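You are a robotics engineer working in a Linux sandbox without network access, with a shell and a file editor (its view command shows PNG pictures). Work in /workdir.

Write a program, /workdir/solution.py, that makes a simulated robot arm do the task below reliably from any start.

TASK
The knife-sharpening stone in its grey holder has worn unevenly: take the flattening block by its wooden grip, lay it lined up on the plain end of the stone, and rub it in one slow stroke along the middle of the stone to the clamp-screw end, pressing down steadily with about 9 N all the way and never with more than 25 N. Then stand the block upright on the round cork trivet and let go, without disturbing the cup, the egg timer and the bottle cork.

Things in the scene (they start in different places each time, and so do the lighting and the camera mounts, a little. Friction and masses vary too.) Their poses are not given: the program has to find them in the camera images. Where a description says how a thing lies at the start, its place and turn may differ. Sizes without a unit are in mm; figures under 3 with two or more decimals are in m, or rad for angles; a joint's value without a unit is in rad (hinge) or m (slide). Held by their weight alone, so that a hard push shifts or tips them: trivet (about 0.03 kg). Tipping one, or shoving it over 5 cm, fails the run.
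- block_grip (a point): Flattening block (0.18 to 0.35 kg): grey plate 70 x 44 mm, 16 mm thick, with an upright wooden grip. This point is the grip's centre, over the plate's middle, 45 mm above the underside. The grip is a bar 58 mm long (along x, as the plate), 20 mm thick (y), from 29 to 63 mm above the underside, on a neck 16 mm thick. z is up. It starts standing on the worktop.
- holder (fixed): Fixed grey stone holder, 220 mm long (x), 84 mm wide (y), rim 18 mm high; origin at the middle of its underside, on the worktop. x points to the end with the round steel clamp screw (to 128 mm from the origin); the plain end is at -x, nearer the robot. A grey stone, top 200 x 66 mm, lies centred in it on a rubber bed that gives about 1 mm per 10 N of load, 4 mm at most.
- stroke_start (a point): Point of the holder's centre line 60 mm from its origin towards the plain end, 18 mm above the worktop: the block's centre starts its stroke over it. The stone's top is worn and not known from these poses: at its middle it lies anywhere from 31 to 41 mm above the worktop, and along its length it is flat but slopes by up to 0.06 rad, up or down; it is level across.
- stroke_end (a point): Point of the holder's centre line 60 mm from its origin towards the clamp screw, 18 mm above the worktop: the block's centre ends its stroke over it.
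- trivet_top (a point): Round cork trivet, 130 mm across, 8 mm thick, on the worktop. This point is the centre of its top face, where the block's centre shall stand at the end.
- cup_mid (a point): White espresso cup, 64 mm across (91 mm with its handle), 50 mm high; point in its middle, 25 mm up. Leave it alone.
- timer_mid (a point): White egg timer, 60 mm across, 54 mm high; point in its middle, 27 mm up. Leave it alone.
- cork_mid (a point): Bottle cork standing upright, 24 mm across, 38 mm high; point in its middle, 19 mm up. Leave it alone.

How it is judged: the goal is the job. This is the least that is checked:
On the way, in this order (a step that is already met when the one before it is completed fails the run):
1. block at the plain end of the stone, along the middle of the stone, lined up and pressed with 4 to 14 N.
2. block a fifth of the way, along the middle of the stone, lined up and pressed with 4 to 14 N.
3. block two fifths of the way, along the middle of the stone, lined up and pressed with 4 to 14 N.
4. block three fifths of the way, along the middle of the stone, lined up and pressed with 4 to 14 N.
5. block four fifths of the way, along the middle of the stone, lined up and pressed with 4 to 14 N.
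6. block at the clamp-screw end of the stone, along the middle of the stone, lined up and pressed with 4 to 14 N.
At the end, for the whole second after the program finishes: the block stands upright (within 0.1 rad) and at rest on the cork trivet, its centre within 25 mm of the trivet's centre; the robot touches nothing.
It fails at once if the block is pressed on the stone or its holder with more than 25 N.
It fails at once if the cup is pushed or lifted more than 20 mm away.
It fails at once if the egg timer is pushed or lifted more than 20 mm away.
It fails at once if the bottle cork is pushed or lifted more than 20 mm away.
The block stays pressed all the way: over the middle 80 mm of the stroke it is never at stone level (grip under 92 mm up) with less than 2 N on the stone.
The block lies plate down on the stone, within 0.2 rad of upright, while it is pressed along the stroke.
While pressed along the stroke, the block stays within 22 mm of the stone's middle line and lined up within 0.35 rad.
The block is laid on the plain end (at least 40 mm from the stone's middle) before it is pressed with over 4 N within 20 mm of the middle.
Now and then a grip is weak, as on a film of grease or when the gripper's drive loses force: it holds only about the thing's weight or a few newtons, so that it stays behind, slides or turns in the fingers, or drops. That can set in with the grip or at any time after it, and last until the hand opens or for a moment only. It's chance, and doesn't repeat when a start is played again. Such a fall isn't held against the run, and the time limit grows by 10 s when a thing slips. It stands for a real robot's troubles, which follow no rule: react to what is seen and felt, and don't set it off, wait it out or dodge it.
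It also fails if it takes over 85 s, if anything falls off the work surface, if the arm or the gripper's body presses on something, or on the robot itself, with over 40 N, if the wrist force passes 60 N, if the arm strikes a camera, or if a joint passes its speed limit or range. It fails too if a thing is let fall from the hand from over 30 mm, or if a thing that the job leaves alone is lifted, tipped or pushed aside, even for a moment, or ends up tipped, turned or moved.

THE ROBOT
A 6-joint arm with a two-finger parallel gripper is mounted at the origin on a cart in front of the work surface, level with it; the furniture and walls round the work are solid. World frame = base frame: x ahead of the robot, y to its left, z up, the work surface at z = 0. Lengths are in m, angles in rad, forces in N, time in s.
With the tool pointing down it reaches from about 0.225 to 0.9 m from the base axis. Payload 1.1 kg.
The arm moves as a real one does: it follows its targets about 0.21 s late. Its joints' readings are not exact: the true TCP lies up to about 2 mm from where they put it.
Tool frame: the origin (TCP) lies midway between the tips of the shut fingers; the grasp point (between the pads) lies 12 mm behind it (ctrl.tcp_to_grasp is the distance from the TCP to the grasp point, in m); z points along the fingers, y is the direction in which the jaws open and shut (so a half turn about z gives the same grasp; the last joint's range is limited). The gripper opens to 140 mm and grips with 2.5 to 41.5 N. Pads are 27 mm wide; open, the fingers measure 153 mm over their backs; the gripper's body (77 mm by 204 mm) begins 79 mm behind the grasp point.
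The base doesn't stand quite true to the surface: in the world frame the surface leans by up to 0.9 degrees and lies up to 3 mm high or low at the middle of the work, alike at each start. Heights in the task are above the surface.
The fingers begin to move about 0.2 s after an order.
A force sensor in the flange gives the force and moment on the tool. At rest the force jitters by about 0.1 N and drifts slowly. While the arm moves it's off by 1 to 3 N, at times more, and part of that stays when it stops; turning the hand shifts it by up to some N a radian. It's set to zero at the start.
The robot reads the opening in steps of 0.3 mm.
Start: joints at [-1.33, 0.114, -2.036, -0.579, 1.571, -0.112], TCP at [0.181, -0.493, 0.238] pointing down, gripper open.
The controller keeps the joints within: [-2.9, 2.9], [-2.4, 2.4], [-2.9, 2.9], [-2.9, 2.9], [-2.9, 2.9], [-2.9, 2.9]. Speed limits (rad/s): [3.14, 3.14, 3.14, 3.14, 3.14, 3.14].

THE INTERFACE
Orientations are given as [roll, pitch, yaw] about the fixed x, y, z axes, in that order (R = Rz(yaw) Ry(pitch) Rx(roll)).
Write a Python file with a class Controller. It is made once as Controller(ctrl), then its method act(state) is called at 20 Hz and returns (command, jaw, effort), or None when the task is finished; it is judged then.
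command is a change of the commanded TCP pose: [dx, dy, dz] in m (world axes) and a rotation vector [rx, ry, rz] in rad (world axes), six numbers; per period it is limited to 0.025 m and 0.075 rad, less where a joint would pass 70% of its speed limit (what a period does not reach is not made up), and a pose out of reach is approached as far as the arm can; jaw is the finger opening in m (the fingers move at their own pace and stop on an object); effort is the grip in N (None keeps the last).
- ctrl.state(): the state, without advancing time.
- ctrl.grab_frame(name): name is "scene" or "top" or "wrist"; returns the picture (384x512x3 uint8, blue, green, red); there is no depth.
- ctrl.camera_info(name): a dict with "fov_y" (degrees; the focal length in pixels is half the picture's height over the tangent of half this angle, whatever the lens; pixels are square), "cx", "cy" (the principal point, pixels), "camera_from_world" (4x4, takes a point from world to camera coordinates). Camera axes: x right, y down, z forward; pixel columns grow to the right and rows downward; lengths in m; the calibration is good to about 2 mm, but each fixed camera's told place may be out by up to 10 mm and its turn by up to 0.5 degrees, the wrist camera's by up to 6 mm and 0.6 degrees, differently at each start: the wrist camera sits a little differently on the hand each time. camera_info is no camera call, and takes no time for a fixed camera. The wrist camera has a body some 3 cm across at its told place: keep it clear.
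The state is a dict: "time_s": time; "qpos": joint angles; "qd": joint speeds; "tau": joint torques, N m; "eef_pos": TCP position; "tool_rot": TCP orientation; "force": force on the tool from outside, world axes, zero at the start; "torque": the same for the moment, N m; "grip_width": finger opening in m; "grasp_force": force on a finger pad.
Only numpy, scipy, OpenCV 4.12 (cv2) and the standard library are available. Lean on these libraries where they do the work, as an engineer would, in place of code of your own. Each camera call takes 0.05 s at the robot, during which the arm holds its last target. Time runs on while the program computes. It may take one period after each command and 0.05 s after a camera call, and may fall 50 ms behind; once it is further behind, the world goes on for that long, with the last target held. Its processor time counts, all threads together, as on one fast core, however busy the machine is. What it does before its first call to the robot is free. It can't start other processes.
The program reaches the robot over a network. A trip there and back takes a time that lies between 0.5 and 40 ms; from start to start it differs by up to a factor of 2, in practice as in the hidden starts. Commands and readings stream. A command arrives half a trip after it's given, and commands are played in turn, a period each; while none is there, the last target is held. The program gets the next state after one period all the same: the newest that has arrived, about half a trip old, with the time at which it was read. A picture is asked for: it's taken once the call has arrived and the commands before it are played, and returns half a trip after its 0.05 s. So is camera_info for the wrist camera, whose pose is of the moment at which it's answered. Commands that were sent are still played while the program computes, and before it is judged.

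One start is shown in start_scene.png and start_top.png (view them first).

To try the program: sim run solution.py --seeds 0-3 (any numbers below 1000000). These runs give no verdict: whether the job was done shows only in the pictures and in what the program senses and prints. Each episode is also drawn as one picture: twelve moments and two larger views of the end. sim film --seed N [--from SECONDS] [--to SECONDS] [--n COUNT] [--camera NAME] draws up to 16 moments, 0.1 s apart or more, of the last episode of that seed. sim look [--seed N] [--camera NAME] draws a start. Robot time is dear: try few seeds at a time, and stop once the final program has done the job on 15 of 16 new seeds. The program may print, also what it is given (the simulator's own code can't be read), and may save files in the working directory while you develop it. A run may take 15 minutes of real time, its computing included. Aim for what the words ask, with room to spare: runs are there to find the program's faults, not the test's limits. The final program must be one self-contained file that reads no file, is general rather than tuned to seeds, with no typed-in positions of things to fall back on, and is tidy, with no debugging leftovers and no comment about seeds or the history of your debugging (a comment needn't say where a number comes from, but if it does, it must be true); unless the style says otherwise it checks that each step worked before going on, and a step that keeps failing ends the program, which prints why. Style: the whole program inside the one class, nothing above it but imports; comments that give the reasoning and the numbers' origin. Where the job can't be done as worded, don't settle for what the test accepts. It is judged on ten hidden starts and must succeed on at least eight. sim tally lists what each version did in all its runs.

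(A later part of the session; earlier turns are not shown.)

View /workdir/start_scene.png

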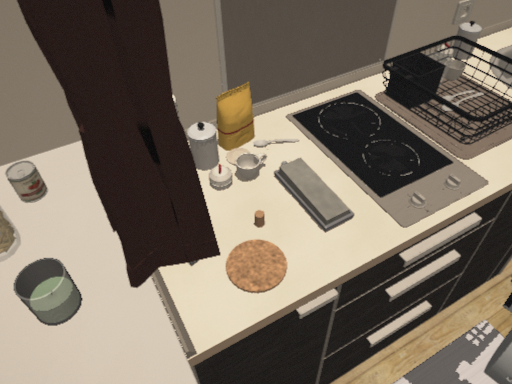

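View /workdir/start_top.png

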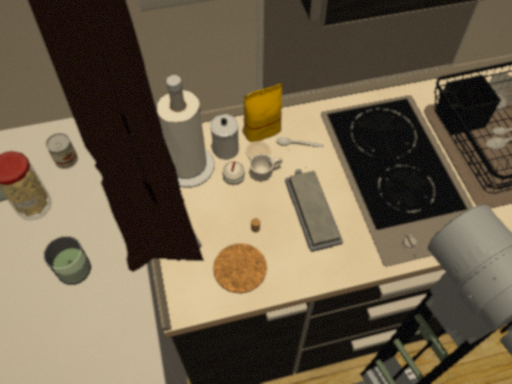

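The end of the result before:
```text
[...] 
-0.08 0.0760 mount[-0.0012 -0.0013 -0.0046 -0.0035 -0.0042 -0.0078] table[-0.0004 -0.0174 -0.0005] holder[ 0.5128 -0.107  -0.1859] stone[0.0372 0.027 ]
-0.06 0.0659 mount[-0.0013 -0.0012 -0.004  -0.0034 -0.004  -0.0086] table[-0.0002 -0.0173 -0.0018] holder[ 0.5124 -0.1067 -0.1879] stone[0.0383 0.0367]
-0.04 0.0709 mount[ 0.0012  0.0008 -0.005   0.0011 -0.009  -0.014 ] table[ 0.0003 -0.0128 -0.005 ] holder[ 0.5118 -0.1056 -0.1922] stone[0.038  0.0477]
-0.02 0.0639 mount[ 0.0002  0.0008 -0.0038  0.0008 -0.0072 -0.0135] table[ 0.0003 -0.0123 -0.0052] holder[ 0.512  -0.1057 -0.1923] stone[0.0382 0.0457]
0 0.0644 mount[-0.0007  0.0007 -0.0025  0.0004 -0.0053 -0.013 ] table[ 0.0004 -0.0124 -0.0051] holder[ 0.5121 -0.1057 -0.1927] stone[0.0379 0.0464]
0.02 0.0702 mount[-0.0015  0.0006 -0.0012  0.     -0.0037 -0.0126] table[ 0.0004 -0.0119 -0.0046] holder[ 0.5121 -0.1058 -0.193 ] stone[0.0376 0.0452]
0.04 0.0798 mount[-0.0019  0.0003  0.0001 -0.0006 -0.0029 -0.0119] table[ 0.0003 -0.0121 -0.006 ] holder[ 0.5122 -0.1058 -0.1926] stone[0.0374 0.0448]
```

```bash
cd /workdir; cat > top.py <<'E'
    """Flatten the sharpening stone with one pressed stroke, then stand the block on the trivet.

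    Three wrist pictures are fitted with the things' known outlines, which also calibrates the
    camera. The stroke runs under force control. The wrist camera watches the block in the hand;
    after a slip the block is gripped anew. The job is a generator that yields one command a period.
    Poses are 4x4 matrices; a block's pose is that of the middle of its underside.
    """

    DT = 0.05
    TRIES = 6
    # The free part of the worktop (x range, y range): from its front edge to the things kept at
    # the back, and from the hob to the wall. Only a search region.
    WORK = np.array([[0.37, 0.75], [-0.19, 0.31]])
    # Tall, solid things stand along the back; a gentle probe met them at x = 0.74.
    HAND_X_MAX = 0.735
    # Survey pictures (camera place, point looked at, direction of the picture's top). They are
    # taken from the open side, to see under the curtain, and turned far from one another, so
    # that an error of the camera's mount can be told from the things' places.
    SURVEY = [((0.52, -0.22, 0.42), (0.55, 0.045), -1.5),
              ((0.45, 0.09, 0.46), (0.54, 0.06), 0.0),
              ((0.54, -0.04, 0.45), (0.55, 0.06), 1.3)]
    LENS_K1 = -0.03       # barrel distortion: the value at which the outlines fitted best
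    CELL, MAP_MARGIN = 0.003, 0.12  # plan maps: cell size, and room for half a holder
    EDGE_POINTS = 48      # samples per outline
    FULL_EDGE = 0.3       # step in a cue (a log ratio) that counts as a clear edge
    GOOD_MATCH = 0.7      # share of the block's outline that must show

    TRIVET_TOP = 0.008
    TIP_HEIGHT = 0.022    # pads cover the whole bar, and the tips stay 6 mm clear of the plate
    CARRY_HEIGHT = 0.070  # clears the egg timer (54 mm), the tallest thing on the way
    LOOK_HEIGHT = 0.140   # TCP height for a close look; clears a block standing on the stone
    GRIP = 41.5
    SLIP = 0.003          # a shift in the hand beyond the error of measuring it
    WEIGHT = 2.6          # the middle of the block's range; off by 0.85 N at most

    HALF_STROKE = 0.060
    PRESS = 9.0
    STROKE_SPEED = 0.009
    # m/s per N. On the 10 N/mm bed that is at most 3.5 rad/s, stable with the arm's 0.21 s lag.
    FORCE_GAIN = 0.00035

    class Setback(Exception):
        """The block is not held as it should be: let go, find it and grasp it again."""

    class Failure(Exception):
        """The job can't be finished."""

    def __init__(self, ctrl):
        self.ctrl = ctrl
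        self.state = ctrl.state()
        self.target = self.tool()
        info = ctrl.camera_info("wrist")
        self.mount = np.array(info["camera_from_world"]) @ self.target  # camera from tool
        focal = 384 / 2 / np.tan(np.radians(info["fov_y"]) / 2)
        self.K = np.array([[focal, 0, info["cx"]], [0, focal, info["cy"]], [0, 0, 1]])
        self.jaw, self.effort = 0.14, self.GRIP
        self.held = None        # pose of the block in the tool frame, while it is in the hand
        self.width = 0.0        # finger opening on the grip
        self.tare = np.zeros(3)  # force reading with the block hanging free
        self.begun = self.rubbed = False
        self.build_model()
        self.job = self.run()

    def act(self, state):
        self.state = state
        try:
            return next(self.job, None)
        except self.Failure as why:
            print(f"Stopped: {why}.")
            return None

    # ------------------------------------------------------------------- the job

    def run(self):
        yield from self.survey()
        for _ in range(self.TRIES):
            try:
                square = yield from self.grasp()
                if not self.rubbed:
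                    yield from self.lay_on_stone(square)
                    yield from self.stroke()
                yield from self.stand_on_trivet()
            except self.Setback as why:
                print(f"{self.state['time_s']:.1f} s: {why}; grasping again.")
            yield from self.let_go()
            yield from self.locate_block()
            miss = np.linalg.norm(self.est["block"][:2] - self.est["trivet"])
            if self.rubbed and miss < 0.015 and np.abs(self.est["block"][3:5]).max() < 0.07:
                print(f"Done: the block stands {miss * 1000:.0f} mm from the trivet's centre.")
                return
        raise self.Failure(f"the block was not handled properly in {self.TRIES} grasps")

    def survey_views(self):
        views = []
        for eye, spot, top in self.SURVEY:
            z = np.append(spot, 0) - eye
            z /= np.linalg.norm(z)
            x = np.cross(z, (np.cos(top), np.sin(top), 0))
            x /= np.linalg.norm(x)
            camera = np.vstack([np.column_stack([x, np.cross(z, x), z, eye]), (0, 0, 0, 1)])
            yield from self.move(camera @ self.mount, 0.35)
            views.append((yield from self.look()))
        return views

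    def survey(self):
        for _ in range(2):
            views = yield from self.survey_views()
            missing = self.find_scene(views)
            if not missing:
                return
        raise self.Failure("could not find the " + " or the ".join(missing))

    def locate_block(self):
        """Find the block where it was left; if it is not under the hand, look everywhere."""
        if self.find_block([(yield from self.look())]) < self.GOOD_MATCH:
            yield from self.move(self.raised(self.target, 0.08))
            if self.find_block((yield from self.survey_views())) < self.GOOD_MATCH:
                raise self.Failure("the block is nowhere to be seen standing upright")

    def plan_grasp(self):
        """Tool pose in the block's frame, and whether it is the square grasp of the stroke.

        That one has the hand upright and the pads on the bar's sides. Near the back of the
        worktop the hand leans away instead, or takes the bar by its ends.
        """
        block = self.frame("block")
        options = []
        for across, lean in ((0, 0), (0, 0.25), (1, 0.25), (0, 0.45), (1, 0.45)):
            turn = across * np.pi / 2
            if np.cos(self.yaw_of(block) + turn) < 0:  # the same grasp, mid-range for the wrist
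                turn += np.pi
            height = self.TIP_HEIGHT + 0.0135 * np.sin(lean)  # a leaning pad's corner hangs lower
            grasp = self.pose((0, 0, height), (np.pi, -lean, turn))
            excess = max(self.extent(block @ grasp) - self.HAND_X_MAX, 0)
            options.append((excess, grasp, 0.058 if across else 0.020, lean == 0))
        return min(options, key=lambda option: option[0])[1:]

    def grasp(self):
        grasp, width, square = self.plan_grasp()
        self.jaw = width + 0.040
        above = self.frame("block") @ grasp
        yield from self.move(self.raised(above, self.LOOK_HEIGHT - above[2, 3]))
        # A look from here cancels what the joints' readings are out by at this place. If the
        # curtain is in the way, the earlier estimate stands.
        earlier = self.est["block"]
        if self.fit_block([(yield from self.look())]) < self.GOOD_MATCH:
            self.est["block"] = earlier
        self.target = self.tool()
        yield from self.move(self.frame("block") @ grasp, 0.1, guard=True)
        self.tare = (yield from self.rest()) - (0, 0, self.WEIGHT)
        yield from self.close(width, self.step)
        self.held = np.linalg.inv(grasp)
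        return square

    def close(self, width, hold):
        """Shut the fingers, slowly for the last part; hold() makes each period's arm command."""
        self.width = 0.0
        for opening in np.linspace(width + 0.012, width - 0.004, 8):
            self.jaw = opening
            yield from hold()
        self.jaw, self.effort = 0.0, self.GRIP
        for _ in range(8):
            yield from hold()
        if abs(self.state["grip_width"] - width) > 0.003:
            raise self.Setback("the fingers did not close on the grip")
        self.width = width

    def carry(self, goal):
        """Take the block to just above a goal pose. A slipping block is put down at once."""
        start = self.block()
        yield from self.move_block(self.raised(start, 0.010), 0.03)
        yield from self.check_hanging(start)
        near = np.linalg.norm((goal - start)[:2, 3]) < 0.02
        height = goal[2, 3] + 0.012 if near else self.CARRY_HEIGHT
        yield from self.move_block(self.raised(start, height - start[2, 3]), 0.15)
        yield from self.move_block(self.raised(goal, height - goal[2, 3]), 0.25)
        yield from self.check_hanging(goal)

    def check_hanging(self, below):
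        yield from self.rest(0.3)
        if self.slipped():
            yield from self.set_down(below, 4.0)
            raise self.Setback("the block slid in the fingers")

    def set_down(self, goal, force):
        """Come to a few mm above the surface, zero the force there and feel the rest of the way."""
        yield from self.move_block(self.raised(goal, 0.006), 0.08, guard=True)
        self.tare = yield from self.rest()
        yield from self.press(force)

    def lay_on_stone(self, square):
        stone, block = self.frame("stone"), self.block()
        across = self.apply(np.linalg.inv(stone), block[:3, 3])[1]
        lined_up = abs(np.sin(self.yaw_of(block) - self.yaw_of(stone))) < 0.2
        if self.begun and square and lined_up and abs(across) < 0.012:
            yield from self.press(self.PRESS)  # a stroke that was interrupted goes on from here
            return
        # The block is the same both ways round: turn it the way that keeps the wrist mid-range.
        goals = [stone @ self.pose((-self.HALF_STROKE, 0, 0), (0, 0, turn)) for turn in (0, np.pi)]
        goal = max(goals, key=lambda T: (T @ np.linalg.inv(self.held))[0, 0])
        yield from self.carry(goal)
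        yield from self.set_down(goal, self.PRESS if square else 4.0)
        if not square:
            raise self.Setback("the stroke needs a square grasp")

    def stroke(self):
        """Slide the block to the far end at the set force, looking at it every second or so."""
        self.begun = True
        holder = self.frame("holder")
        from_world = np.linalg.inv(holder)
        speed, regrips, trace = 0.0, 0, []
        began = looked = self.state["time_s"]
        while (place := self.apply(from_world, self.block()[:3, 3]))[0] < self.HALF_STROKE:
            now, error = self.state["time_s"], abs(self.load() - self.PRESS)
            if now - began > 35:
                raise self.Setback("the stroke made no headway")
            if now - looked > (1.2 if error < 3 else 0.3):
                if self.slipped():
                    regrips += 1
                    yield from self.regrip(regrips)
                    speed, trace = 0.0, []
                looked = self.state["time_s"]
            # Drag bends the arm downwards, so speed is gained gently, and given up whenever the
            # force strays, to let the force loop catch up.
            speed = min(speed + 0.006 * self.DT, self.STROKE_SPEED * np.clip((4 - error) / 2, 0, 1))
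            # The pictures give the slope to about 0.02 rad; the path that the block has taken,
            # corrected for the bed's give, soon does better.
            x, _, z = self.apply(from_world, (self.tool() @ self.held)[:3, 3])
            trace.append((x, z + self.load() * 1e-4))
            if x - trace[0][0] > 0.02:
                slope = np.clip(np.polyfit(*np.transpose(trace), 1)[0], -0.07, 0.07)
                self.est["stone"][1] += np.clip(slope - self.est["stone"][1], -5e-4, 5e-4)
            stone = self.frame("stone")
            self.lay_flat(stone)
            steer = np.clip(-place[1] / 0.02, -0.3, 0.3)
            yield from self.press_step(self.PRESS, stone[:3, :3] @ (1, steer, 0) * speed)
        yield from self.press(self.PRESS)
        self.rubbed = True

    def regrip(self, count):
        """Open and shut the hand after a slip, while the fingertips keep the plate pressed."""
        if count > 2 or abs(self.held[0, 3]) > 0.012:
            raise self.Setback("the block stayed behind on the stone")
        print(f"{self.state['time_s']:.1f} s: the block slid in the stroke; renewing the grip.")
        width, self.effort = self.width, 2.5  # loose, so that the fingers slide down to the plate
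        for _ in range(8):
            yield from self.press_step(self.PRESS + 2)
        yield from self.press(self.PRESS + 2)
        self.jaw, self.effort = width + 0.012, self.GRIP  # the tips stay on the 44 mm plate
        for _ in range(8):
            yield from self.press_step(self.PRESS)
        yield from self.press(self.PRESS)
        yield from self.close(width, lambda: self.press_step(self.PRESS))
        self.held = self.see_held()

    def stand_on_trivet(self):
        """Any turn will do there: the least one that keeps the hand clear of the back."""
        centre = self.frame("trivet") @ self.pose((0, 0, self.TRIVET_TOP))
        goals = [centre @ self.pose(rpy=(0, 0, self.yaw_of(self.block()) + turn))
                 for turn in sorted(np.arange(-0.9, 0.91, 0.1), key=abs)]
        goal = min(goals, key=lambda T: max(self.extent(T @ np.linalg.inv(self.held)),
                                            self.HAND_X_MAX))
        yield from self.carry(goal)
        yield from self.set_down(goal, 4.0)

    def let_go(self):
        self.jaw, self.effort = max(self.state["grip_width"], 0.020) + 0.030, self.GRIP
        self.held, self.width = None, 0.0
        yield from self.rest(0.5)
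        yield from self.move(self.raised(self.target, max(self.LOOK_HEIGHT - self.target[2, 3], 0)),
                             0.15)
        self.jaw = 0.10

    # -------------------------------------------------------------------- motion

    def tool(self):
        return self.pose(self.state["eef_pos"], self.state["tool_rot"])

    def block(self):
        """Where the held block is being sent."""
        return self.target @ self.held

    def extent(self, tool):
        """How far ahead (x) the gripper's body and the wrist camera reach at this tool pose."""
        body = self.apply(tool, self.box(0.077, 0.204, -0.17, -0.091))
        camera = (tool @ np.linalg.inv(self.mount))[0, 3] + 0.015
        return max(body[:, 0].max(), camera)

    def step(self, target=None):
        """One period: send the change from the last target, then check the block is still held."""
        target = self.target if target is None else target
        turn = Rotation.from_matrix(target[:3, :3] @ self.target[:3, :3].T).as_rotvec()
        command = np.append(target[:3, 3] - self.target[:3, 3], turn)
        self.target = target
        yield command, self.jaw, self.effort
        if self.state["grip_width"] < self.width - 0.008:
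            raise self.Setback("the block fell out of the fingers")

    def rest(self, seconds=0.6):
        """Hold still; returns the force reading, averaged once the arm has caught up."""
        forces = []
        for _ in range(round(seconds / self.DT)):
            yield from self.step()
            forces.append(self.state["force"])
        return np.mean(forces[len(forces) // 2:], axis=0)

    def move(self, goal, speed=0.3, guard=False):
        """A smooth move at a peak speed. A guarded one turns back if it meets something."""
        start, force = self.target, np.array(self.state["force"])
        shift = goal[:3, 3] - start[:3, 3]
        # The turn about the vertical goes by way of straight ahead, within the last joint's range.
        spin = self.yaw_of(goal) - self.yaw_of(start)
        spun = self.pose(rpy=(0, 0, spin)) @ start
        tilt = Rotation.from_matrix(spun[:3, :3].T @ goal[:3, :3]).as_rotvec()
        # 1.3 rad/s is within the 0.075 rad a period; the smoothstep peaks at 1.5 times its mean.
        seconds = 1.5 * max(np.linalg.norm(shift) / speed,
                            (abs(spin) + np.linalg.norm(tilt) / 2) / 1.3,
                            np.linalg.norm(tilt) / 0.9, 0.25)
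        limit = max(self.HAND_X_MAX, self.extent(start), self.extent(goal))
        for u in np.linspace(0, 1, int(seconds / self.DT) + 2)[1:]:
            u = u * u * (3 - 2 * u)
            T = self.pose(rpy=(0, 0, u * spin)) @ start
            T[:3, :3] = T[:3, :3] @ Rotation.from_rotvec(u * tilt).as_matrix()
            T[:3, 3] = start[:3, 3] + u * shift
            T[0, 3] -= max(self.extent(T) - limit, 0)  # a turning hand's corners swing out
            yield from self.step(T)
            if guard and np.linalg.norm(self.state["force"] - force) > 10:
                yield from self.back_off()
                raise self.Setback("the hand met something on its way down")

    def back_off(self):
        """Take the target back to the height at which the arm was stopped."""
        while (gap := self.state["eef_pos"][2] - self.target[2, 3]) > 0.0005:
            yield from self.step(self.raised(self.target, min(gap, 0.02)))

    def move_block(self, goal, speed, guard=False):
        yield from self.move(goal @ np.linalg.inv(self.held), speed, guard)

    def load(self):
        """Force of the block on what it stands on, its own weight included."""
        return (self.state["force"] - self.tare) @ self.frame("stone")[:3, 2]

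    def press_step(self, force, velocity=(0, 0, 0)):
        sink = np.clip(self.FORCE_GAIN * (force - self.load()), -0.008, 0.004)
        yield from self.step(self.pose((np.array(velocity) - (0, 0, sink)) * self.DT) @ self.target)

    def press(self, force):
        """Sink until the force is reached and steady. Far from it, sink at a safe 3 mm/s."""
        top, steady = self.target[2, 3], 0
        for _ in range(round(12 / self.DT)):
            yield from self.press_step(force if self.load() > 1.5 else max(force, self.PRESS))
            steady = steady + 1 if abs(self.load() - force) < 1.5 else 0
            if steady >= 5:
                return
            if top - self.target[2, 3] > 0.022:
                break
        raise self.Setback("the block could not be pressed down")

    def lay_flat(self, surface):
        """Turn the target a little about the block's underside, towards lying on the surface."""
        block = self.block()
        turn = np.cross(block[:3, 2], surface[:3, 2])
        block[:3, :3] = Rotation.from_rotvec(0.05 * turn).as_matrix() @ block[:3, :3]
        return block @ np.linalg.inv(self.held)

    def look(self):
        yield from self.rest(0.45)
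        return self.snap()

    def see_held(self):
        """Pose of the block in the tool frame, from a wrist picture."""
        view = self.snap()
        if self.track_block(view, view.tool @ self.held) < self.GOOD_MATCH:
            return self.held  # hidden by the curtain, say: the fingers still tell if it is lost
        return np.linalg.inv(view.tool) @ self.frame("block")

    def slipped(self):
        """Whether the block has moved in the hand; if so, its new pose there is taken over."""
        seen = self.see_held()
        ends = np.array([(-0.035, 0, 0), (0.035, 0, 0), (0, 0, 0.063)])
        shift = np.linalg.norm(self.apply(seen, ends) - self.apply(self.held, ends), axis=1).max()
        if shift > self.SLIP:
            self.held = seen
        return shift > self.SLIP

E
python3 - <<'E'
t=open('top.py').read()
t=t.replace("""            self.lay_flat(stone)
""","").replace("""stone[:3, :3] @ (1, steer, 0) * speed)""","""stone[:3, :3] @ (1, steer, 0) * speed,
                                       self.flattened(stone))""")
t=t.replace("def lay_flat(self, surface)","def flattened(self, surface)").replace("Turn the target a little about","The target, turned a little about")
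t=t.replace("""velocity=(0, 0, 0)):
""","""velocity=(0, 0, 0), target=None):
        \"\"\"One period of force control: sink or rise in proportion to the force's error.\"\"\"
        target = self.target if target is None else target
""").replace("* self.DT) @ self.target)","* self.DT) @ target)")
v=open('vision.py').read()
v=v.replace('''    @staticmethod
    def yaw_of''','''    def raised(self, T, height):
        return self.pose((0, 0, height)) @ T

    @staticmethod
    def yaw_of''')
a=v.index("    def make_view");b=v.index("        blue, green")
v=v[:a]+'''    def snap(self):
        return self.make_view(self.ctrl.grab_frame("wrist"), self.tool(), self.state["grip_width"])

    def make_view(self, image, tool, opening):
        """A picture as two cues that are logarithms, so that lighting and shadows matter little:
        how reddish it is (wood, cork) and how dark (in red, where cork is bright as well)."""
        image = cv2.undistort(image, self.K, np.array([self.LENS_K1, 0, 0, 0]))
        soft = cv2.GaussianBlur(image.astype(np.float32), (0, 0), 0.7) + 10
'''+v[b:]
v=v.replace('''        cues = {"wood": wood - np.median(wood[40:300:4, 100:400:4]),
                "dark": -np.log(soft.mean(axis=2))}''','''        # The worktop sets the zero: it is what most of the bright part of a picture shows.
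        bright = blue[::4, ::4] >= np.percentile(blue[::4, ::4], 70)
        cues = {"wood": wood - np.median(wood[::4, ::4][bright]), "dark": -red}''')
v=v.replace("self.project(K @ self.mount[:3]","self.project(self.K @ self.mount[:3]").replace("SimpleNamespace(K=K, tool=tool, told=self.mount @ np.linalg.inv(tool),\n                               cues=cues, clear=clear)","SimpleNamespace(tool=tool, told=self.mount @ np.linalg.inv(tool), cues=cues,\n                               clear=clear)").replace("view.K","self.K")
a=v.index("    def support(")
v=v[:a]+'''    def block_values(self, T):
        """The block's unknowns for a world pose."""
        T = np.linalg.inv(self.frame("table")) @ T
        return np.append(T[:3, 3], Rotation.from_matrix(T[:3, :3]).as_euler("xyz"))

    def standing(self, place, yaw):
        """The unknowns of a block that stands here: on the stone, the trivet or the worktop."""
        stone = self.frame("stone")
        along, across, _ = self.apply(np.linalg.inv(self.frame("holder")),
                                      self.apply(self.frame("table"), np.append(place, 0)))
        if abs(along) < 0.100 and abs(across) < 0.033:
            turn = yaw - self.est["holder"][2]
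            return self.block_values(stone @ self.pose((along, across, 0), (0, 0, turn)))
        on_trivet = np.linalg.norm(place - self.est["trivet"]) < 0.065
        return np.array([*place, self.TRIVET_TOP * on_trivet, 0, 0, yaw])

    def fit_block(self, views):
        """Refine the pose of a block that stands flat or, failing that, leans on an edge."""
        flat = self.standing(self.est["block"][:2], self.est["block"][5])
        for spread in (self.prior["block"][1], [1, 1, 0.004, 0.1, 0.1, 1]):
            self.fit(views, self.BLOCK, ["block"], (8, 4, 2), {"block": (flat, spread)})
            quality = self.match(views, self.BLOCK)[0]
            if quality > 0.8:
                break
        return quality

    def find_block(self, views):
        """Try the block's outline on the strongest patches of wood; returns how well it fits."""
        layers = []
        for view in views:
            # On the trivet it is the other way round: the block's plate is a patch without cork.
            layer, disc = self.wood_layer(view), np.zeros(view.clear.shape, np.uint8)
            rim = self.project(self.camera(view) @ self.frame("trivet"), self.solids["trivet"][1])
            cv2.fillConvexPoly(disc, cv2.convexHull(rim.astype(np.int32)), 1)
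            layers.append(np.where(disc, 1 - layer, layer))
        best = (-np.inf, None)
        for level in (0, self.est["stone"][0]):
            score = self.blob_score(self.plan_map(views, layers, level + 0.045), 0.024, 0.025)
            for _ in range(2):
                place = self.peak(score)[1]
                cell = (place - self.WORK[:, 0] + self.MAP_MARGIN) / self.CELL
                cv2.circle(score, np.round(cell).astype(int), int(0.04 / self.CELL), 0, -1)
                guesses = [self.standing(place, yaw) for yaw in np.arange(0, np.pi, np.pi / 16)]
                quality = self.best_pose(views, self.BLOCK, "block", guesses, 0.015)
                best = max(best, (quality, self.est["block"]), key=lambda pair: pair[0])
        self.est["block"] = best[1]
        return self.fit_block(views)

    def track_block(self, view, expected):
        """Fit a held block near its expected pose, then further off, slid down or turned."""
        for drops, turns in (((-0.005, 0, 0.005), (0,)),
                             (np.arange(-0.006, 0.04, 0.006), (-0.3, -0.15, 0, 0.15, 0.3))):
            guesses = [self.block_values(self.raised(expected, -drop) @ self.pose(rpy=(0, turn, 0)))
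                       for drop in drops for turn in turns]
            self.best_pose([view], self.BLOCK, "block", guesses, 0.018)
            spread = [0.01, 0.01, 0.01, 0.02, 0.05, 0.02]
            self.fit([view], self.BLOCK, ["block"], (4, 2), {"block": (self.est["block"], spread)})
            quality = self.match([view], self.BLOCK)[0]
            if quality > 0.8:
                break
        return quality

    def find_scene(self, views):
        """Find each thing, then adjust all together. Returns those that don't fit the pictures."""
        self.build_model()
        self.find_trivet(views)
        self.find_holder(views)
        self.find_block(views)
        self.fit(views, ["trivet", "holder", "stone", *self.BLOCK], list(self.prior), (3, 2))
        # The trivet's rim is a weak edge: about 0.7 of a full one in dull light.
        needs = (("trivet", ["trivet"], 0.4), ("holder", ["holder"], self.GOOD_MATCH),
                 ("block", self.BLOCK, self.GOOD_MATCH))
        return [thing for thing, names, least in needs if self.match(views, names)[0] < least]
'''
t=t.replace("    TRIVET_TOP = 0.008\n",'    BLOCK = ("bar", "plate")\n\n    TRIVET_TOP = 0.008\n').replace('must show\n\n    BLOCK','must show\n    BLOCK')
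open('solution.py','w').write(open('head.py').read()+t+v)
E
cat > wrap.py <<'E'

_Base=Controller
import sys as _sys, pickle as _pk, glob as _gl
class Controller(_Base):
    def __init__(s,ctrl):
        s.log=[];s.pics=[];s.tag='';s.shifts=[];super().__init__(ctrl)
        np.set_printoptions(precision=4,suppress=True,linewidth=200)
    def stack(s):
        g=s.job;n=[]
        while g is not None and hasattr(g,'gi_code'): n.append(g.gi_code.co_name);g=g.gi_yieldfrom
        return '/'.join(x for x in n[1:] if x not in('step','move','move_block','press_step'))
    def act(s,st):
        r=super().act(st)
        s.tag=s.stack()
        s.log.append((s.tag,st,s.target,float(s.load())))
        if r is None:
            f='d/r%d.pk'%len(_gl.glob('d/r*.pk'))
            _pk.dump((s.log,s.pics,s.mount,s.K,s.est),open(f,'wb'))
            L=np.array([l[3] for l in s.log if l[0].startswith('stroke')] or [0])
            print(f,'stroke load min %.1f mean %.1f max %.1f sd %.2f'%(L.min(),L.mean(),L.max(),L.std()),'slope',s.est['stone'],'q6 max %.2f'%max(abs(l[1]['qpos'][5]) for l in s.log))
            print('held checks (t:q:shift):',' '.join(s.shifts))
        return r
    def make_view(s,im,tool,w):
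        s.pics.append(('%.1f %s'%(s.state['time_s'],s.tag),im,tool,w,s.held,dict(s.est)));return super().make_view(im,tool,w)
    def find_scene(s,views):
        r=super().find_scene(views)
        print('scene',*[f'{k}{v}' for k,v in s.est.items() if k!='fringe'],np.round([s.match(views,n)[0] for n in(['trivet'],['holder'],s.BLOCK)],2));return r
    def fit_block(s,views):
        q=super().fit_block(views);print(' %.1f block'%s.state['time_s'],s.est['block'],'%.2f'%q);return q
    def track_block(s,view,e):
        q=super().track_block(view,e)
        ends = np.array([(-0.035, 0, 0), (0.035, 0, 0), (0, 0, 0.063)])
        s.shifts.append('%.0f:%.2f:%.1f'%(s.state['time_s'],q,1000*np.linalg.norm(s.apply(e,ends)-s.apply(s.frame('block'),ends),axis=1).max()));return q
E
cat > show.py <<'E'
import pickle,sys,numpy as np,cv2
np.set_printoptions(precision=1,suppress=True,linewidth=200)
log,pics,M,K,est=pickle.load(open(sys.argv[1],'rb'))
a,b=map(float,sys.argv[3:5])
for tag,st,T,L in log[::int(sys.argv[2])]:
    if a<=st['time_s']<=b: print('%.2f'%st['time_s'],tag,st['eef_pos']*1000,st['force'],'L%.1f w%.1f g%.1f'%(L,st['grip_width']*1000,st['grasp_force']))
im=[cv2.putText(p[1].copy(),p[0],(5,20),0,.6,(0,0,255),2) for p in pics if a<=float(p[0].split()[0])<=b][:16]
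if im:
  im+=[im[0]*0]*(-len(im)%4)
  cv2.imwrite('m.png',np.vstack([np.hstack(im[i:i+4]) for i in range(0,len(im),4)]))
E
mv d/r0.pk d/old0.pk; cat solution.py wrap.py > dev.py; sim run dev.py --seeds 3
```

```text
seed 3: stopped at 85.00 s: out of time (85.0 s, 1.13 s of it while the program computed)
  peaks (forces smoothed over 0.04 s; joint_speed as a share of its limit): {'wrist_N': 8.44, 'joint_speed': 0.54}
  printed:
     7.6 block [ 0.4854  0.0847 -0.0001 -0.0007 -0.0002  1.6763] 0.96
    scene mount[-0.0011  0.0008  0.0004 -0.0022 -0.0023 -0.0041] table[-0.0001 -0.0118 -0.0014] trivet[0.6091 0.1574] holder[ 0.4919 -0.0387  0.0627] stone[ 0.0321 -0.038 ] block[ 0.4863  0.0853 -0.0001 -0.0006  0.0001  1.6744] [0.7  0.91 0.95]
     12.4 block [ 0.487   0.0851 -0.      0.0005 -0.0001  1.674 ] 0.95
    20.1 s: the block slid in the fingers; grasping again.
     22.2 block [ 0.4873  0.0854  0.      0.0005 -0.      1.6696] 0.94
     23.3 block [ 0.4873  0.0854  0.      0.0006 -0.0001  1.6712] 0.95
    31.8 s: the block slid in the fingers; grasping again.
     33.9 block [ 0.4878  0.0823 -0.      0.0004 -0.0001  1.6791] 0.93
     34.9 block [ 0.4877  0.0824 -0.      0.0006 -0.0002  1.6735] 0.95
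    42.7 s: the block slid in the fingers; grasping again.
     44.8 block [0.4886 0.0828 0.     0.0005 0.     1.6637] 0.95
     45.9 block [ 0.4886  0.0828 -0.      0.0006 -0.0001  1.6661] 0.96
    55.0 s: the block slid in the fingers; grasping again.
     56.8 block [ 0.4325 -0.0428  0.038  -0.0077  0.0296  0.0648] 0.76
     57.8 block [ 0.4323 -0.0426  0.0373 -0.0047  0.0272  0.0627] 0.77
seed 3 drawn, picture: /workdir/pics/film_11_3.png
1 run
```

```bash
cd /workdir; sed -i "s/        if r is None:/        if st['time_s']>getattr(s,'tmax',94): r=None\n        if r is None:/" wrap.py; (cat solution.py wrap.py; echo "    tmax=45") > dev.py; sim run dev.py --seeds 3; python3 show.py d/r0.pk 4 12 36
```

View /workdir/m.png

```text
seed 3: ran (46.36 s, 1.11 s of it while the program computed)
  peaks (forces smoothed over 0.04 s; joint_speed as a share of its limit): {'wrist_N': 9.44, 'joint_speed': 0.54}
  printed:
     7.6 block [ 0.4854  0.0847 -0.0001 -0.0007 -0.0002  1.6763] 0.96
    scene mount[-0.0011  0.0008  0.0004 -0.0022 -0.0023 -0.0041] table[-0.0001 -0.0118 -0.0014] trivet[0.6091 0.1574] holder[ 0.4919 -0.0387  0.0627] stone[ 0.0321 -0.038 ] block[ 0.4863  0.0853 -0.0001 -0.0006  0.0001  1.6744] [0.7  0.91 0.95]
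     12.4 block [ 0.487   0.0851 -0.      0.0004  0.      1.6734] 0.95
    20.2 s: the block slid in the fingers; grasping again.
     22.3 block [ 0.4879  0.0854 -0.      0.0006 -0.0001  1.6643] 0.94
     23.3 block [ 0.488   0.0855 -0.      0.0005 -0.      1.6681] 0.95
    35.3 s: the block slid in the stroke; renewing the grip.
    d/r0.pk stroke load min 7.1 mean 8.6 max 11.8 sd 1.11 slope [ 0.0321 -0.038 ] q6 max 1.67
    held checks (t:q:shift): 17:0.83:3.4 27:0.78:1.5 30:0.64:18.2 35:0.71:3.8 43:0.65:3.6 44:0.63:18.1
seed 3 drawn, picture: /workdir/pics/film_12_3.png
1 run
12.14 grasp/look/rest [487.   83.8 141.8] [ 0.4 -0.4 -0.2] L-0.2 w60.1 g0.0
12.34 grasp/look/rest [486.6  84.6 141. ] [ 0.1 -1.  -0.3] L-0.3 w60.1 g0.0
12.62 grasp [486.5  84.8 140.8] [-0.  -1.  -0.4] L-0.4 w60.1 g0.0
12.82 grasp [486.6  84.9 139.6] [-0.  -0.5  0. ] L-0.0 w60.1 g0.0
13.03 grasp [486.6  84.9 132.6] [ 0.6 -0.2  0.4] L0.4 w60.1 g0.0
13.22 grasp [486.6  85.  119.7] [-0.5 -0.7  0.2] L0.2 w60.1 g0.0
13.43 grasp [486.7  85.  102.8] [-0.5 -0.8  0.9] L0.8 w60.1 g0.0
13.62 grasp [486.8  85.1  83.6] [ 0.2 -1.2 -0.5] L-0.5 w60.1 g0.0
13.82 grasp [486.7  85.2  64.1] [ 0.7 -1.5  0.1] L0.1 w60.1 g0.0
14.03 grasp [486.8  85.3  46.5] [-1.3  0.   0. ] L-0.0 w60.1 g0.0
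14.22 grasp [486.9  85.4  32.5] [ 0.3 -1.  -0.2] L-0.2 w60.1 g0.0
14.43 grasp/rest [486.9  85.4  24.1] [ 0.5 -0.6 -0.2] L-0.2 w60.1 g0.0
14.62 grasp/rest [487.   85.4  22. ] [-0.4 -0.4 -0.3] L-0.3 w60.1 g0.0
14.82 grasp/rest [487.1  85.5  21.7] [-0.4 -0.1 -0.2] L-0.2 w60.1 g0.0
15.03 grasp/close [487.   85.6  21.4] [-0.6 -0.3 -0.5] L2.4 w60.1 g0.0
15.22 grasp/close [486.9  85.6  21.4] [-0.5 -0.4 -0.1] L2.7 w52.6 g0.0
15.43 grasp/close [486.9  85.6  21.3] [-0.2 -0.3 -0.2] L2.7 w23.8 g0.0
15.62 grasp/close [486.9  85.6  21.3] [-0.1 -0.4 -0.3] L2.6 w19.7 g41.5
15.82 lay_on_stone/carry [486.9  85.6  21.3] [-0.1 -0.6 -0.3] L2.5 w19.7 g41.5
16.02 lay_on_stone/carry [486.4  85.5  21.4] [-0.4 -0.9 -3.8] L-0.9 w19.7 g41.5
16.23 lay_on_stone/carry [486.   85.5  25.5] [ 0.3 -0.6 -2.9] L-0.0 w19.7 g41.5
16.43 lay_on_stone/carry/check_hanging/rest [486.1  85.5  29.8] [-0.5 -0.8 -3.5] L-0.7 w19.7 g41.5
16.71 lay_on_stone/carry/check_hanging/set_down [486.6  85.5  31. ] [-0.3 -0.6 -3.6] L-0.7 w19.7 g41.5
16.91 lay_on_stone/carry/check_hanging/set_down [486.8  85.3  31. ] [-0.2  0.  -3.3] L-0.4 w19.7 g41.5
17.11 lay_on_stone/carry/check_hanging/set_down/rest [487.3  85.5  27.7] [ 0.7 -0.3 -2.5] L0.4 w19.7 g41.5
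17.31 lay_on_stone/carry/check_hanging/set_down/rest [487.2  85.9  24.9] [ 0.5 -0.1 -3. ] L-0.0 w19.7 g41.5
17.51 lay_on_stone/carry/check_hanging/set_down/rest [487.4  86.   24.7] [ 0.  -0.4 -2.9] L0.0 w19.7 g41.5
17.71 lay_on_stone/carry/check_hanging/set_down/press [487.5  85.9  24.7] [ 0.1 -0.2 -2.9] L-0.1 w19.7 g41.5
17.91 lay_on_stone/carry/check_hanging/set_down/press [487.5  86.   24.5] [-0.2 -0.2 -3. ] L-0.2 w19.7 g41.5
18.11 lay_on_stone/carry/check_hanging/set_down/press [487.5  86.   23.9] [-0.2 -0.8 -2.8] L-0.0 w19.7 g41.5
18.31 lay_on_stone/carry/check_hanging/set_down/press [487.5  86.   23.3] [ 0.7 -0.7 -2.6] L0.3 w19.7 g41.5
18.51 lay_on_stone/carry/check_hanging/set_down/press [487.5  86.   22.7] [ 0.7 -1.  -2.8] L0.0 w19.7 g41.5
18.71 lay_on_stone/carry/check_hanging/set_down/press [487.6  86.   22.1] [ 0.3 -0.3 -3.1] L-0.3 w19.7 g41.5
18.91 lay_on_stone/carry/check_hanging/set_down/press [487.9  86.   21.8] [-0.1 -0.5  0.7] L3.5 w19.7 g41.5
19.11 lay_on_stone/carry/check_hanging/set_down/press [488.2  86.   21.7] [-1.2 -0.9  4.6] L7.4 w19.7 g41.5
19.31 lay_on_stone/carry/check_hanging/set_down/press [488.2  86.   21.7] [-1.2 -1.1  5.3] L8.0 w19.7 g41.5
19.51 lay_on_stone/carry/check_hanging/set_down/press [488.2  86.   21.7] [-1.2 -1.3  5.5] L8.3 w19.7 g41.5
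19.71 lay_on_stone/carry/check_hanging/set_down/press [488.2  86.   21.7] [-1.2 -1.1  5.4] L8.1 w19.7 g41.5
19.91 lay_on_stone/carry/check_hanging/set_down/press [488.2  86.   21.8] [ 0.2 -0.1  3.1] L5.9 w19.7 g41.5
20.11 lay_on_stone/carry/check_hanging/set_down/press [487.8  86.   21.8] [ 0.5 -0.2  0.3] L3.2 w19.7 g41.5
20.31 let_go/rest [487.6  86.   21.9] [ 0.1 -0.4 -0.7] L2.1 w19.7 g41.5
20.51 let_go/rest [487.6  85.9  22. ] [-0.3 -0.3 -0. ] L2.8 w36.6 g0.0
20.71 let_go [487.4  85.9  22. ] [ 0.1 -0.5 -0.4] L2.4 w49.9 g0.0
20.91 let_go [487.2  85.8  23.1] [ 0.5 -0.4 -0.8] L2.0 w49.9 g0.0
21.11 let_go [486.3  85.8  33.7] [-0.4 -0.  -1.1] L1.6 w50.1 g0.0
21.31 let_go [486.8  85.8  56.1] [ 0.2 -0.1 -1.8] L1.0 w50.1 g0.0
21.51 let_go [487.1  85.9  84. ] [0.2 0.4 0. ] L2.8 w50.1 g0.0
21.71 let_go [487.3  85.9 111.3] [ 0.7 -0.1  0.1] L2.9 w50.1 g0.0
21.91 locate_block/look/rest [487.4  85.9 131.5] [ 0.2  0.  -0.8] L2.0 w50.1 g0.0
22.11 locate_block/look/rest [487.3  85.9 138.4] [ 0.6 -0.8 -0.9] L1.9 w50.7 g0.0
22.31 grasp [487.1  85.9 139.1] [ 0.2 -0.1 -0.7] L2.1 w87.8 g0.0
22.68 grasp [487.3  86.1 139.7] [-0.3 -0.9 -0.7] L2.1 w100.0 g0.0
22.88 grasp/look/rest [487.4  86.8 139.8] [ 0.4 -0.2 -0.9] L1.9 w72.9 g0.0
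23.07 grasp/look/rest [487.7  86.1 139.8] [ 0.5 -0.  -0.9] L1.9 w60.1 g0.0
23.27 grasp/look/rest [487.8  85.8 139.8] [ 0.5 -0.1 -0.8] L2.0 w60.1 g0.0
23.56 grasp [487.8  85.8 139.8] [ 0.4  0.2 -0.5] L2.3 w60.1 g0.0
23.76 grasp [488.9  85.8 138.9] [ 0.4 -0.1 -0.1] L2.7 w60.1 g0.0
23.96 grasp [488.3  85.8 129.6] [ 0.3 -0.3  0.3] L3.1 w60.1 g0.0
24.16 grasp [488.   85.8 115.2] [-0.  -1.  -0.3] L2.5 w60.1 g0.0
24.36 grasp [488.   85.8  97.6] [ 0.4 -0.8 -0.5] L2.3 w60.1 g0.0
24.56 grasp [488.   85.8  78.4] [-0.   0.2  0.2] L3.0 w60.1 g0.0
24.76 grasp [487.9  85.7  59.3] [ 0.2 -1.3  0.2] L3.0 w60.1 g0.0
24.96 grasp [488.   85.6  42.6] [-0.3 -0.4  0.6] L3.4 w60.1 g0.0
25.16 grasp [487.9  85.6  29.9] [ 0.2 -0.4 -0.7] L2.1 w60.1 g0.0
25.36 grasp/rest [487.9  85.6  23.2] [ 0.7 -0.6 -0.2] L2.7 w60.1 g0.0
25.56 grasp/rest [488.1  85.6  22. ] [ 0.3 -0.3 -0.2] L2.6 w60.1 g0.0
25.76 grasp/rest [488.1  85.6  21.8] [ 0.  -0.2  0.3] L3.1 w60.1 g0.0
25.96 grasp/close [488.   85.6  21.6] [-0.  -0.8 -0.3] L2.3 w60.1 g0.0
26.16 grasp/close [488.   85.6  21.5] [ 0.4 -0.3 -0.2] L2.4 w43.2 g0.0
26.36 grasp/close [488.   85.6  21.5] [ 0.2 -0.3 -0.4] L2.2 w21.1 g0.0
26.56 grasp/close [487.9  85.6  21.5] [ 0.2 -0.3 -0.6] L2.1 w19.7 g41.5
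26.76 lay_on_stone/carry [487.9  85.6  21.5] [ 0.3 -0.3 -0.6] L2.1 w19.7 g41.5
26.96 lay_on_stone/carry [487.   85.6  22. ] [ 0.4 -0.5 -3.4] L-0.8 w19.7 g41.5
27.16 lay_on_stone/carry/check_hanging/rest [487.1  85.6  27.1] [-0.  -1.1 -3.5] L-0.9 w19.7 g41.5
27.36 lay_on_stone/carry/check_hanging/rest [487.3  85.6  30.6] [ 0.  -0.7 -3.7] L-1.1 w19.7 g41.5
27.64 lay_on_stone/carry [487.7  85.6  31.3] [-0.4 -0.4 -3.7] L-1.1 w19.7 g41.5
27.84 lay_on_stone/carry [487.2  85.6  35.3] [ 0.  -0.5 -4.1] L-1.4 w19.7 g41.5
28.04 lay_on_stone/carry [488.   85.6  55.6] [-0.1 -0.1 -3.6] L-0.9 w19.7 g41.5
28.24 lay_on_stone/carry [488.7  85.7  80.1] [ 0.2 -1.  -4.2] L-1.5 w19.7 g41.5
28.44 lay_on_stone/carry [488.2  85.4  90.6] [ 0.6  0.1 -3.7] L-1.0 w19.7 g41.5
28.64 lay_on_stone/carry [486.1  80.1  91.8] [ 0.7  0.3 -3.4] L-0.7 w19.7 g41.5
28.84 lay_on_stone/carry [480.6  68.6  91.7] [-0.1 -0.1 -3.7] L-1.1 w19.7 g41.5
29.04 lay_on_stone/carry [473.7  52.2  91.7] [ 0.2  0.1 -2.9] L-0.2 w19.7 g41.5
29.24 lay_on_stone/carry [465.5  32.9  91.8] [-0.   1.1 -2.6] L0.1 w19.7 g41.5
29.44 lay_on_stone/carry [457.3  12.7  92.2] [-0.1  0.8 -2.6] L0.1 w19.7 g41.5
29.64 lay_on_stone/carry [448.9  -6.7  92.2] [-1.   0.3 -4.6] L-1.9 w19.7 g41.5
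29.84 lay_on_stone/carry [441.7 -23.3  92.2] [-0.7  0.  -3.4] L-0.8 w19.7 g41.5
30.04 lay_on_stone/carry/check_hanging/rest [436.4 -35.1  92.1] [-0.7  0.6 -2.7] L-0.1 w19.7 g41.5
30.24 lay_on_stone/carry/check_hanging/rest [433.8 -40.4  92. ] [-1.2  0.  -2.8] L-0.1 w19.7 g41.5
30.57 lay_on_stone/set_down [432.9 -41.5  91.9] [-1.3 -0.  -3.3] L-0.7 w19.7 g41.5
30.77 lay_on_stone/set_down [433.6 -41.8  90.1] [-0.9 -0.1 -2. ] L0.6 w19.7 g41.5
30.98 lay_on_stone/set_down [433.  -41.8  77.6] [-1.5  0.3 -1.9] L0.7 w19.7 g41.5
31.18 lay_on_stone/set_down/rest [432.3 -41.7  65.9] [-1.3 -0.1 -2.9] L-0.3 w19.7 g41.5
31.38 lay_on_stone/set_down/rest [432.9 -41.8  63.9] [-1.3  0.1 -2.9] L-0.3 w19.7 g41.5
31.57 lay_on_stone/set_down/rest [433.  -41.8  63.7] [-1.2  0.  -2.8] L-0.2 w19.7 g41.5
31.77 lay_on_stone/set_down/press [432.9 -41.8  63.4] [-1.4 -0.2 -2.7] L0.2 w19.7 g41.5
31.98 lay_on_stone/set_down/press [432.9 -41.8  62.9] [-1.   0.3 -3. ] L-0.1 w19.7 g41.5
32.17 lay_on_stone/set_down/press [432.8 -41.8  62.3] [-1.4 -0.  -2.8] L0.1 w19.7 g41.5
32.38 lay_on_stone/set_down/press [432.8 -41.8  61.7] [-1.9 -0.3 -2.8] L0.1 w19.7 g41.5
32.58 lay_on_stone/set_down/press [432.8 -41.8  61. ] [-1.4 -0.5 -2.8] L0.2 w19.7 g41.5
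32.77 lay_on_stone/set_down/press [432.8 -41.8  60.4] [-1.4  0.  -2.5] L0.4 w19.7 g41.5
32.98 lay_on_stone/set_down/press [432.8 -41.8  59.8] [-1.2 -0.2 -2.7] L0.2 w19.7 g41.5
33.17 lay_on_stone/set_down/press [432.9 -41.8  59.3] [-1.5  0.3 -1.6] L1.3 w19.7 g41.5
33.38 lay_on_stone/set_down/press [433.1 -41.9  58.8] [-2.   0.1 -0.3] L2.6 w19.7 g41.5
33.58 lay_on_stone/set_down/press [433.3 -41.9  58.5] [-2.2 -0.1  1.6] L4.5 w19.7 g41.5
33.77 lay_on_stone/set_down/press [433.4 -41.9  58.2] [-3.   0.3  3.5] L6.3 w19.7 g41.5
33.98 lay_on_stone/set_down/press [433.4 -42.   57.9] [-3.3  0.5  5.4] L8.2 w19.7 g41.5
34.17 stroke [433.5 -42.   57.9] [-3.6  0.4  5.9] L8.7 w19.7 g41.5
34.38 stroke [433.5 -42.   57.8] [-3.8  0.4  6.4] L9.2 w19.7 g41.5
34.58 stroke [433.5 -42.   57.7] [-3.5  0.3  6.8] L9.7 w19.7 g41.5
34.77 stroke [433.6 -42.   57.6] [-3.4  0.3  7.3] L10.1 w19.7 g41.5
34.98 stroke [434.4 -42.1  57.7] [-3.5  0.6  6.7] L9.6 w19.7 g41.5
35.17 stroke [435.3 -42.3  57.7] [-3.6  0.6  6.3] L9.1 w19.7 g41.5
35.51 stroke/regrip [437.2 -42.4  57.6] [-3.1  0.2  4.3] L7.1 w19.9 g2.5
35.71 stroke/regrip [437.4 -42.2  57.2] [-2.8 -0.9  4.8] L7.7 w19.9 g2.5
35.91 stroke/regrip/press [437.7 -41.9  57. ] [-2.3 -1.   4.3] L7.2 w19.9 g2.5
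```

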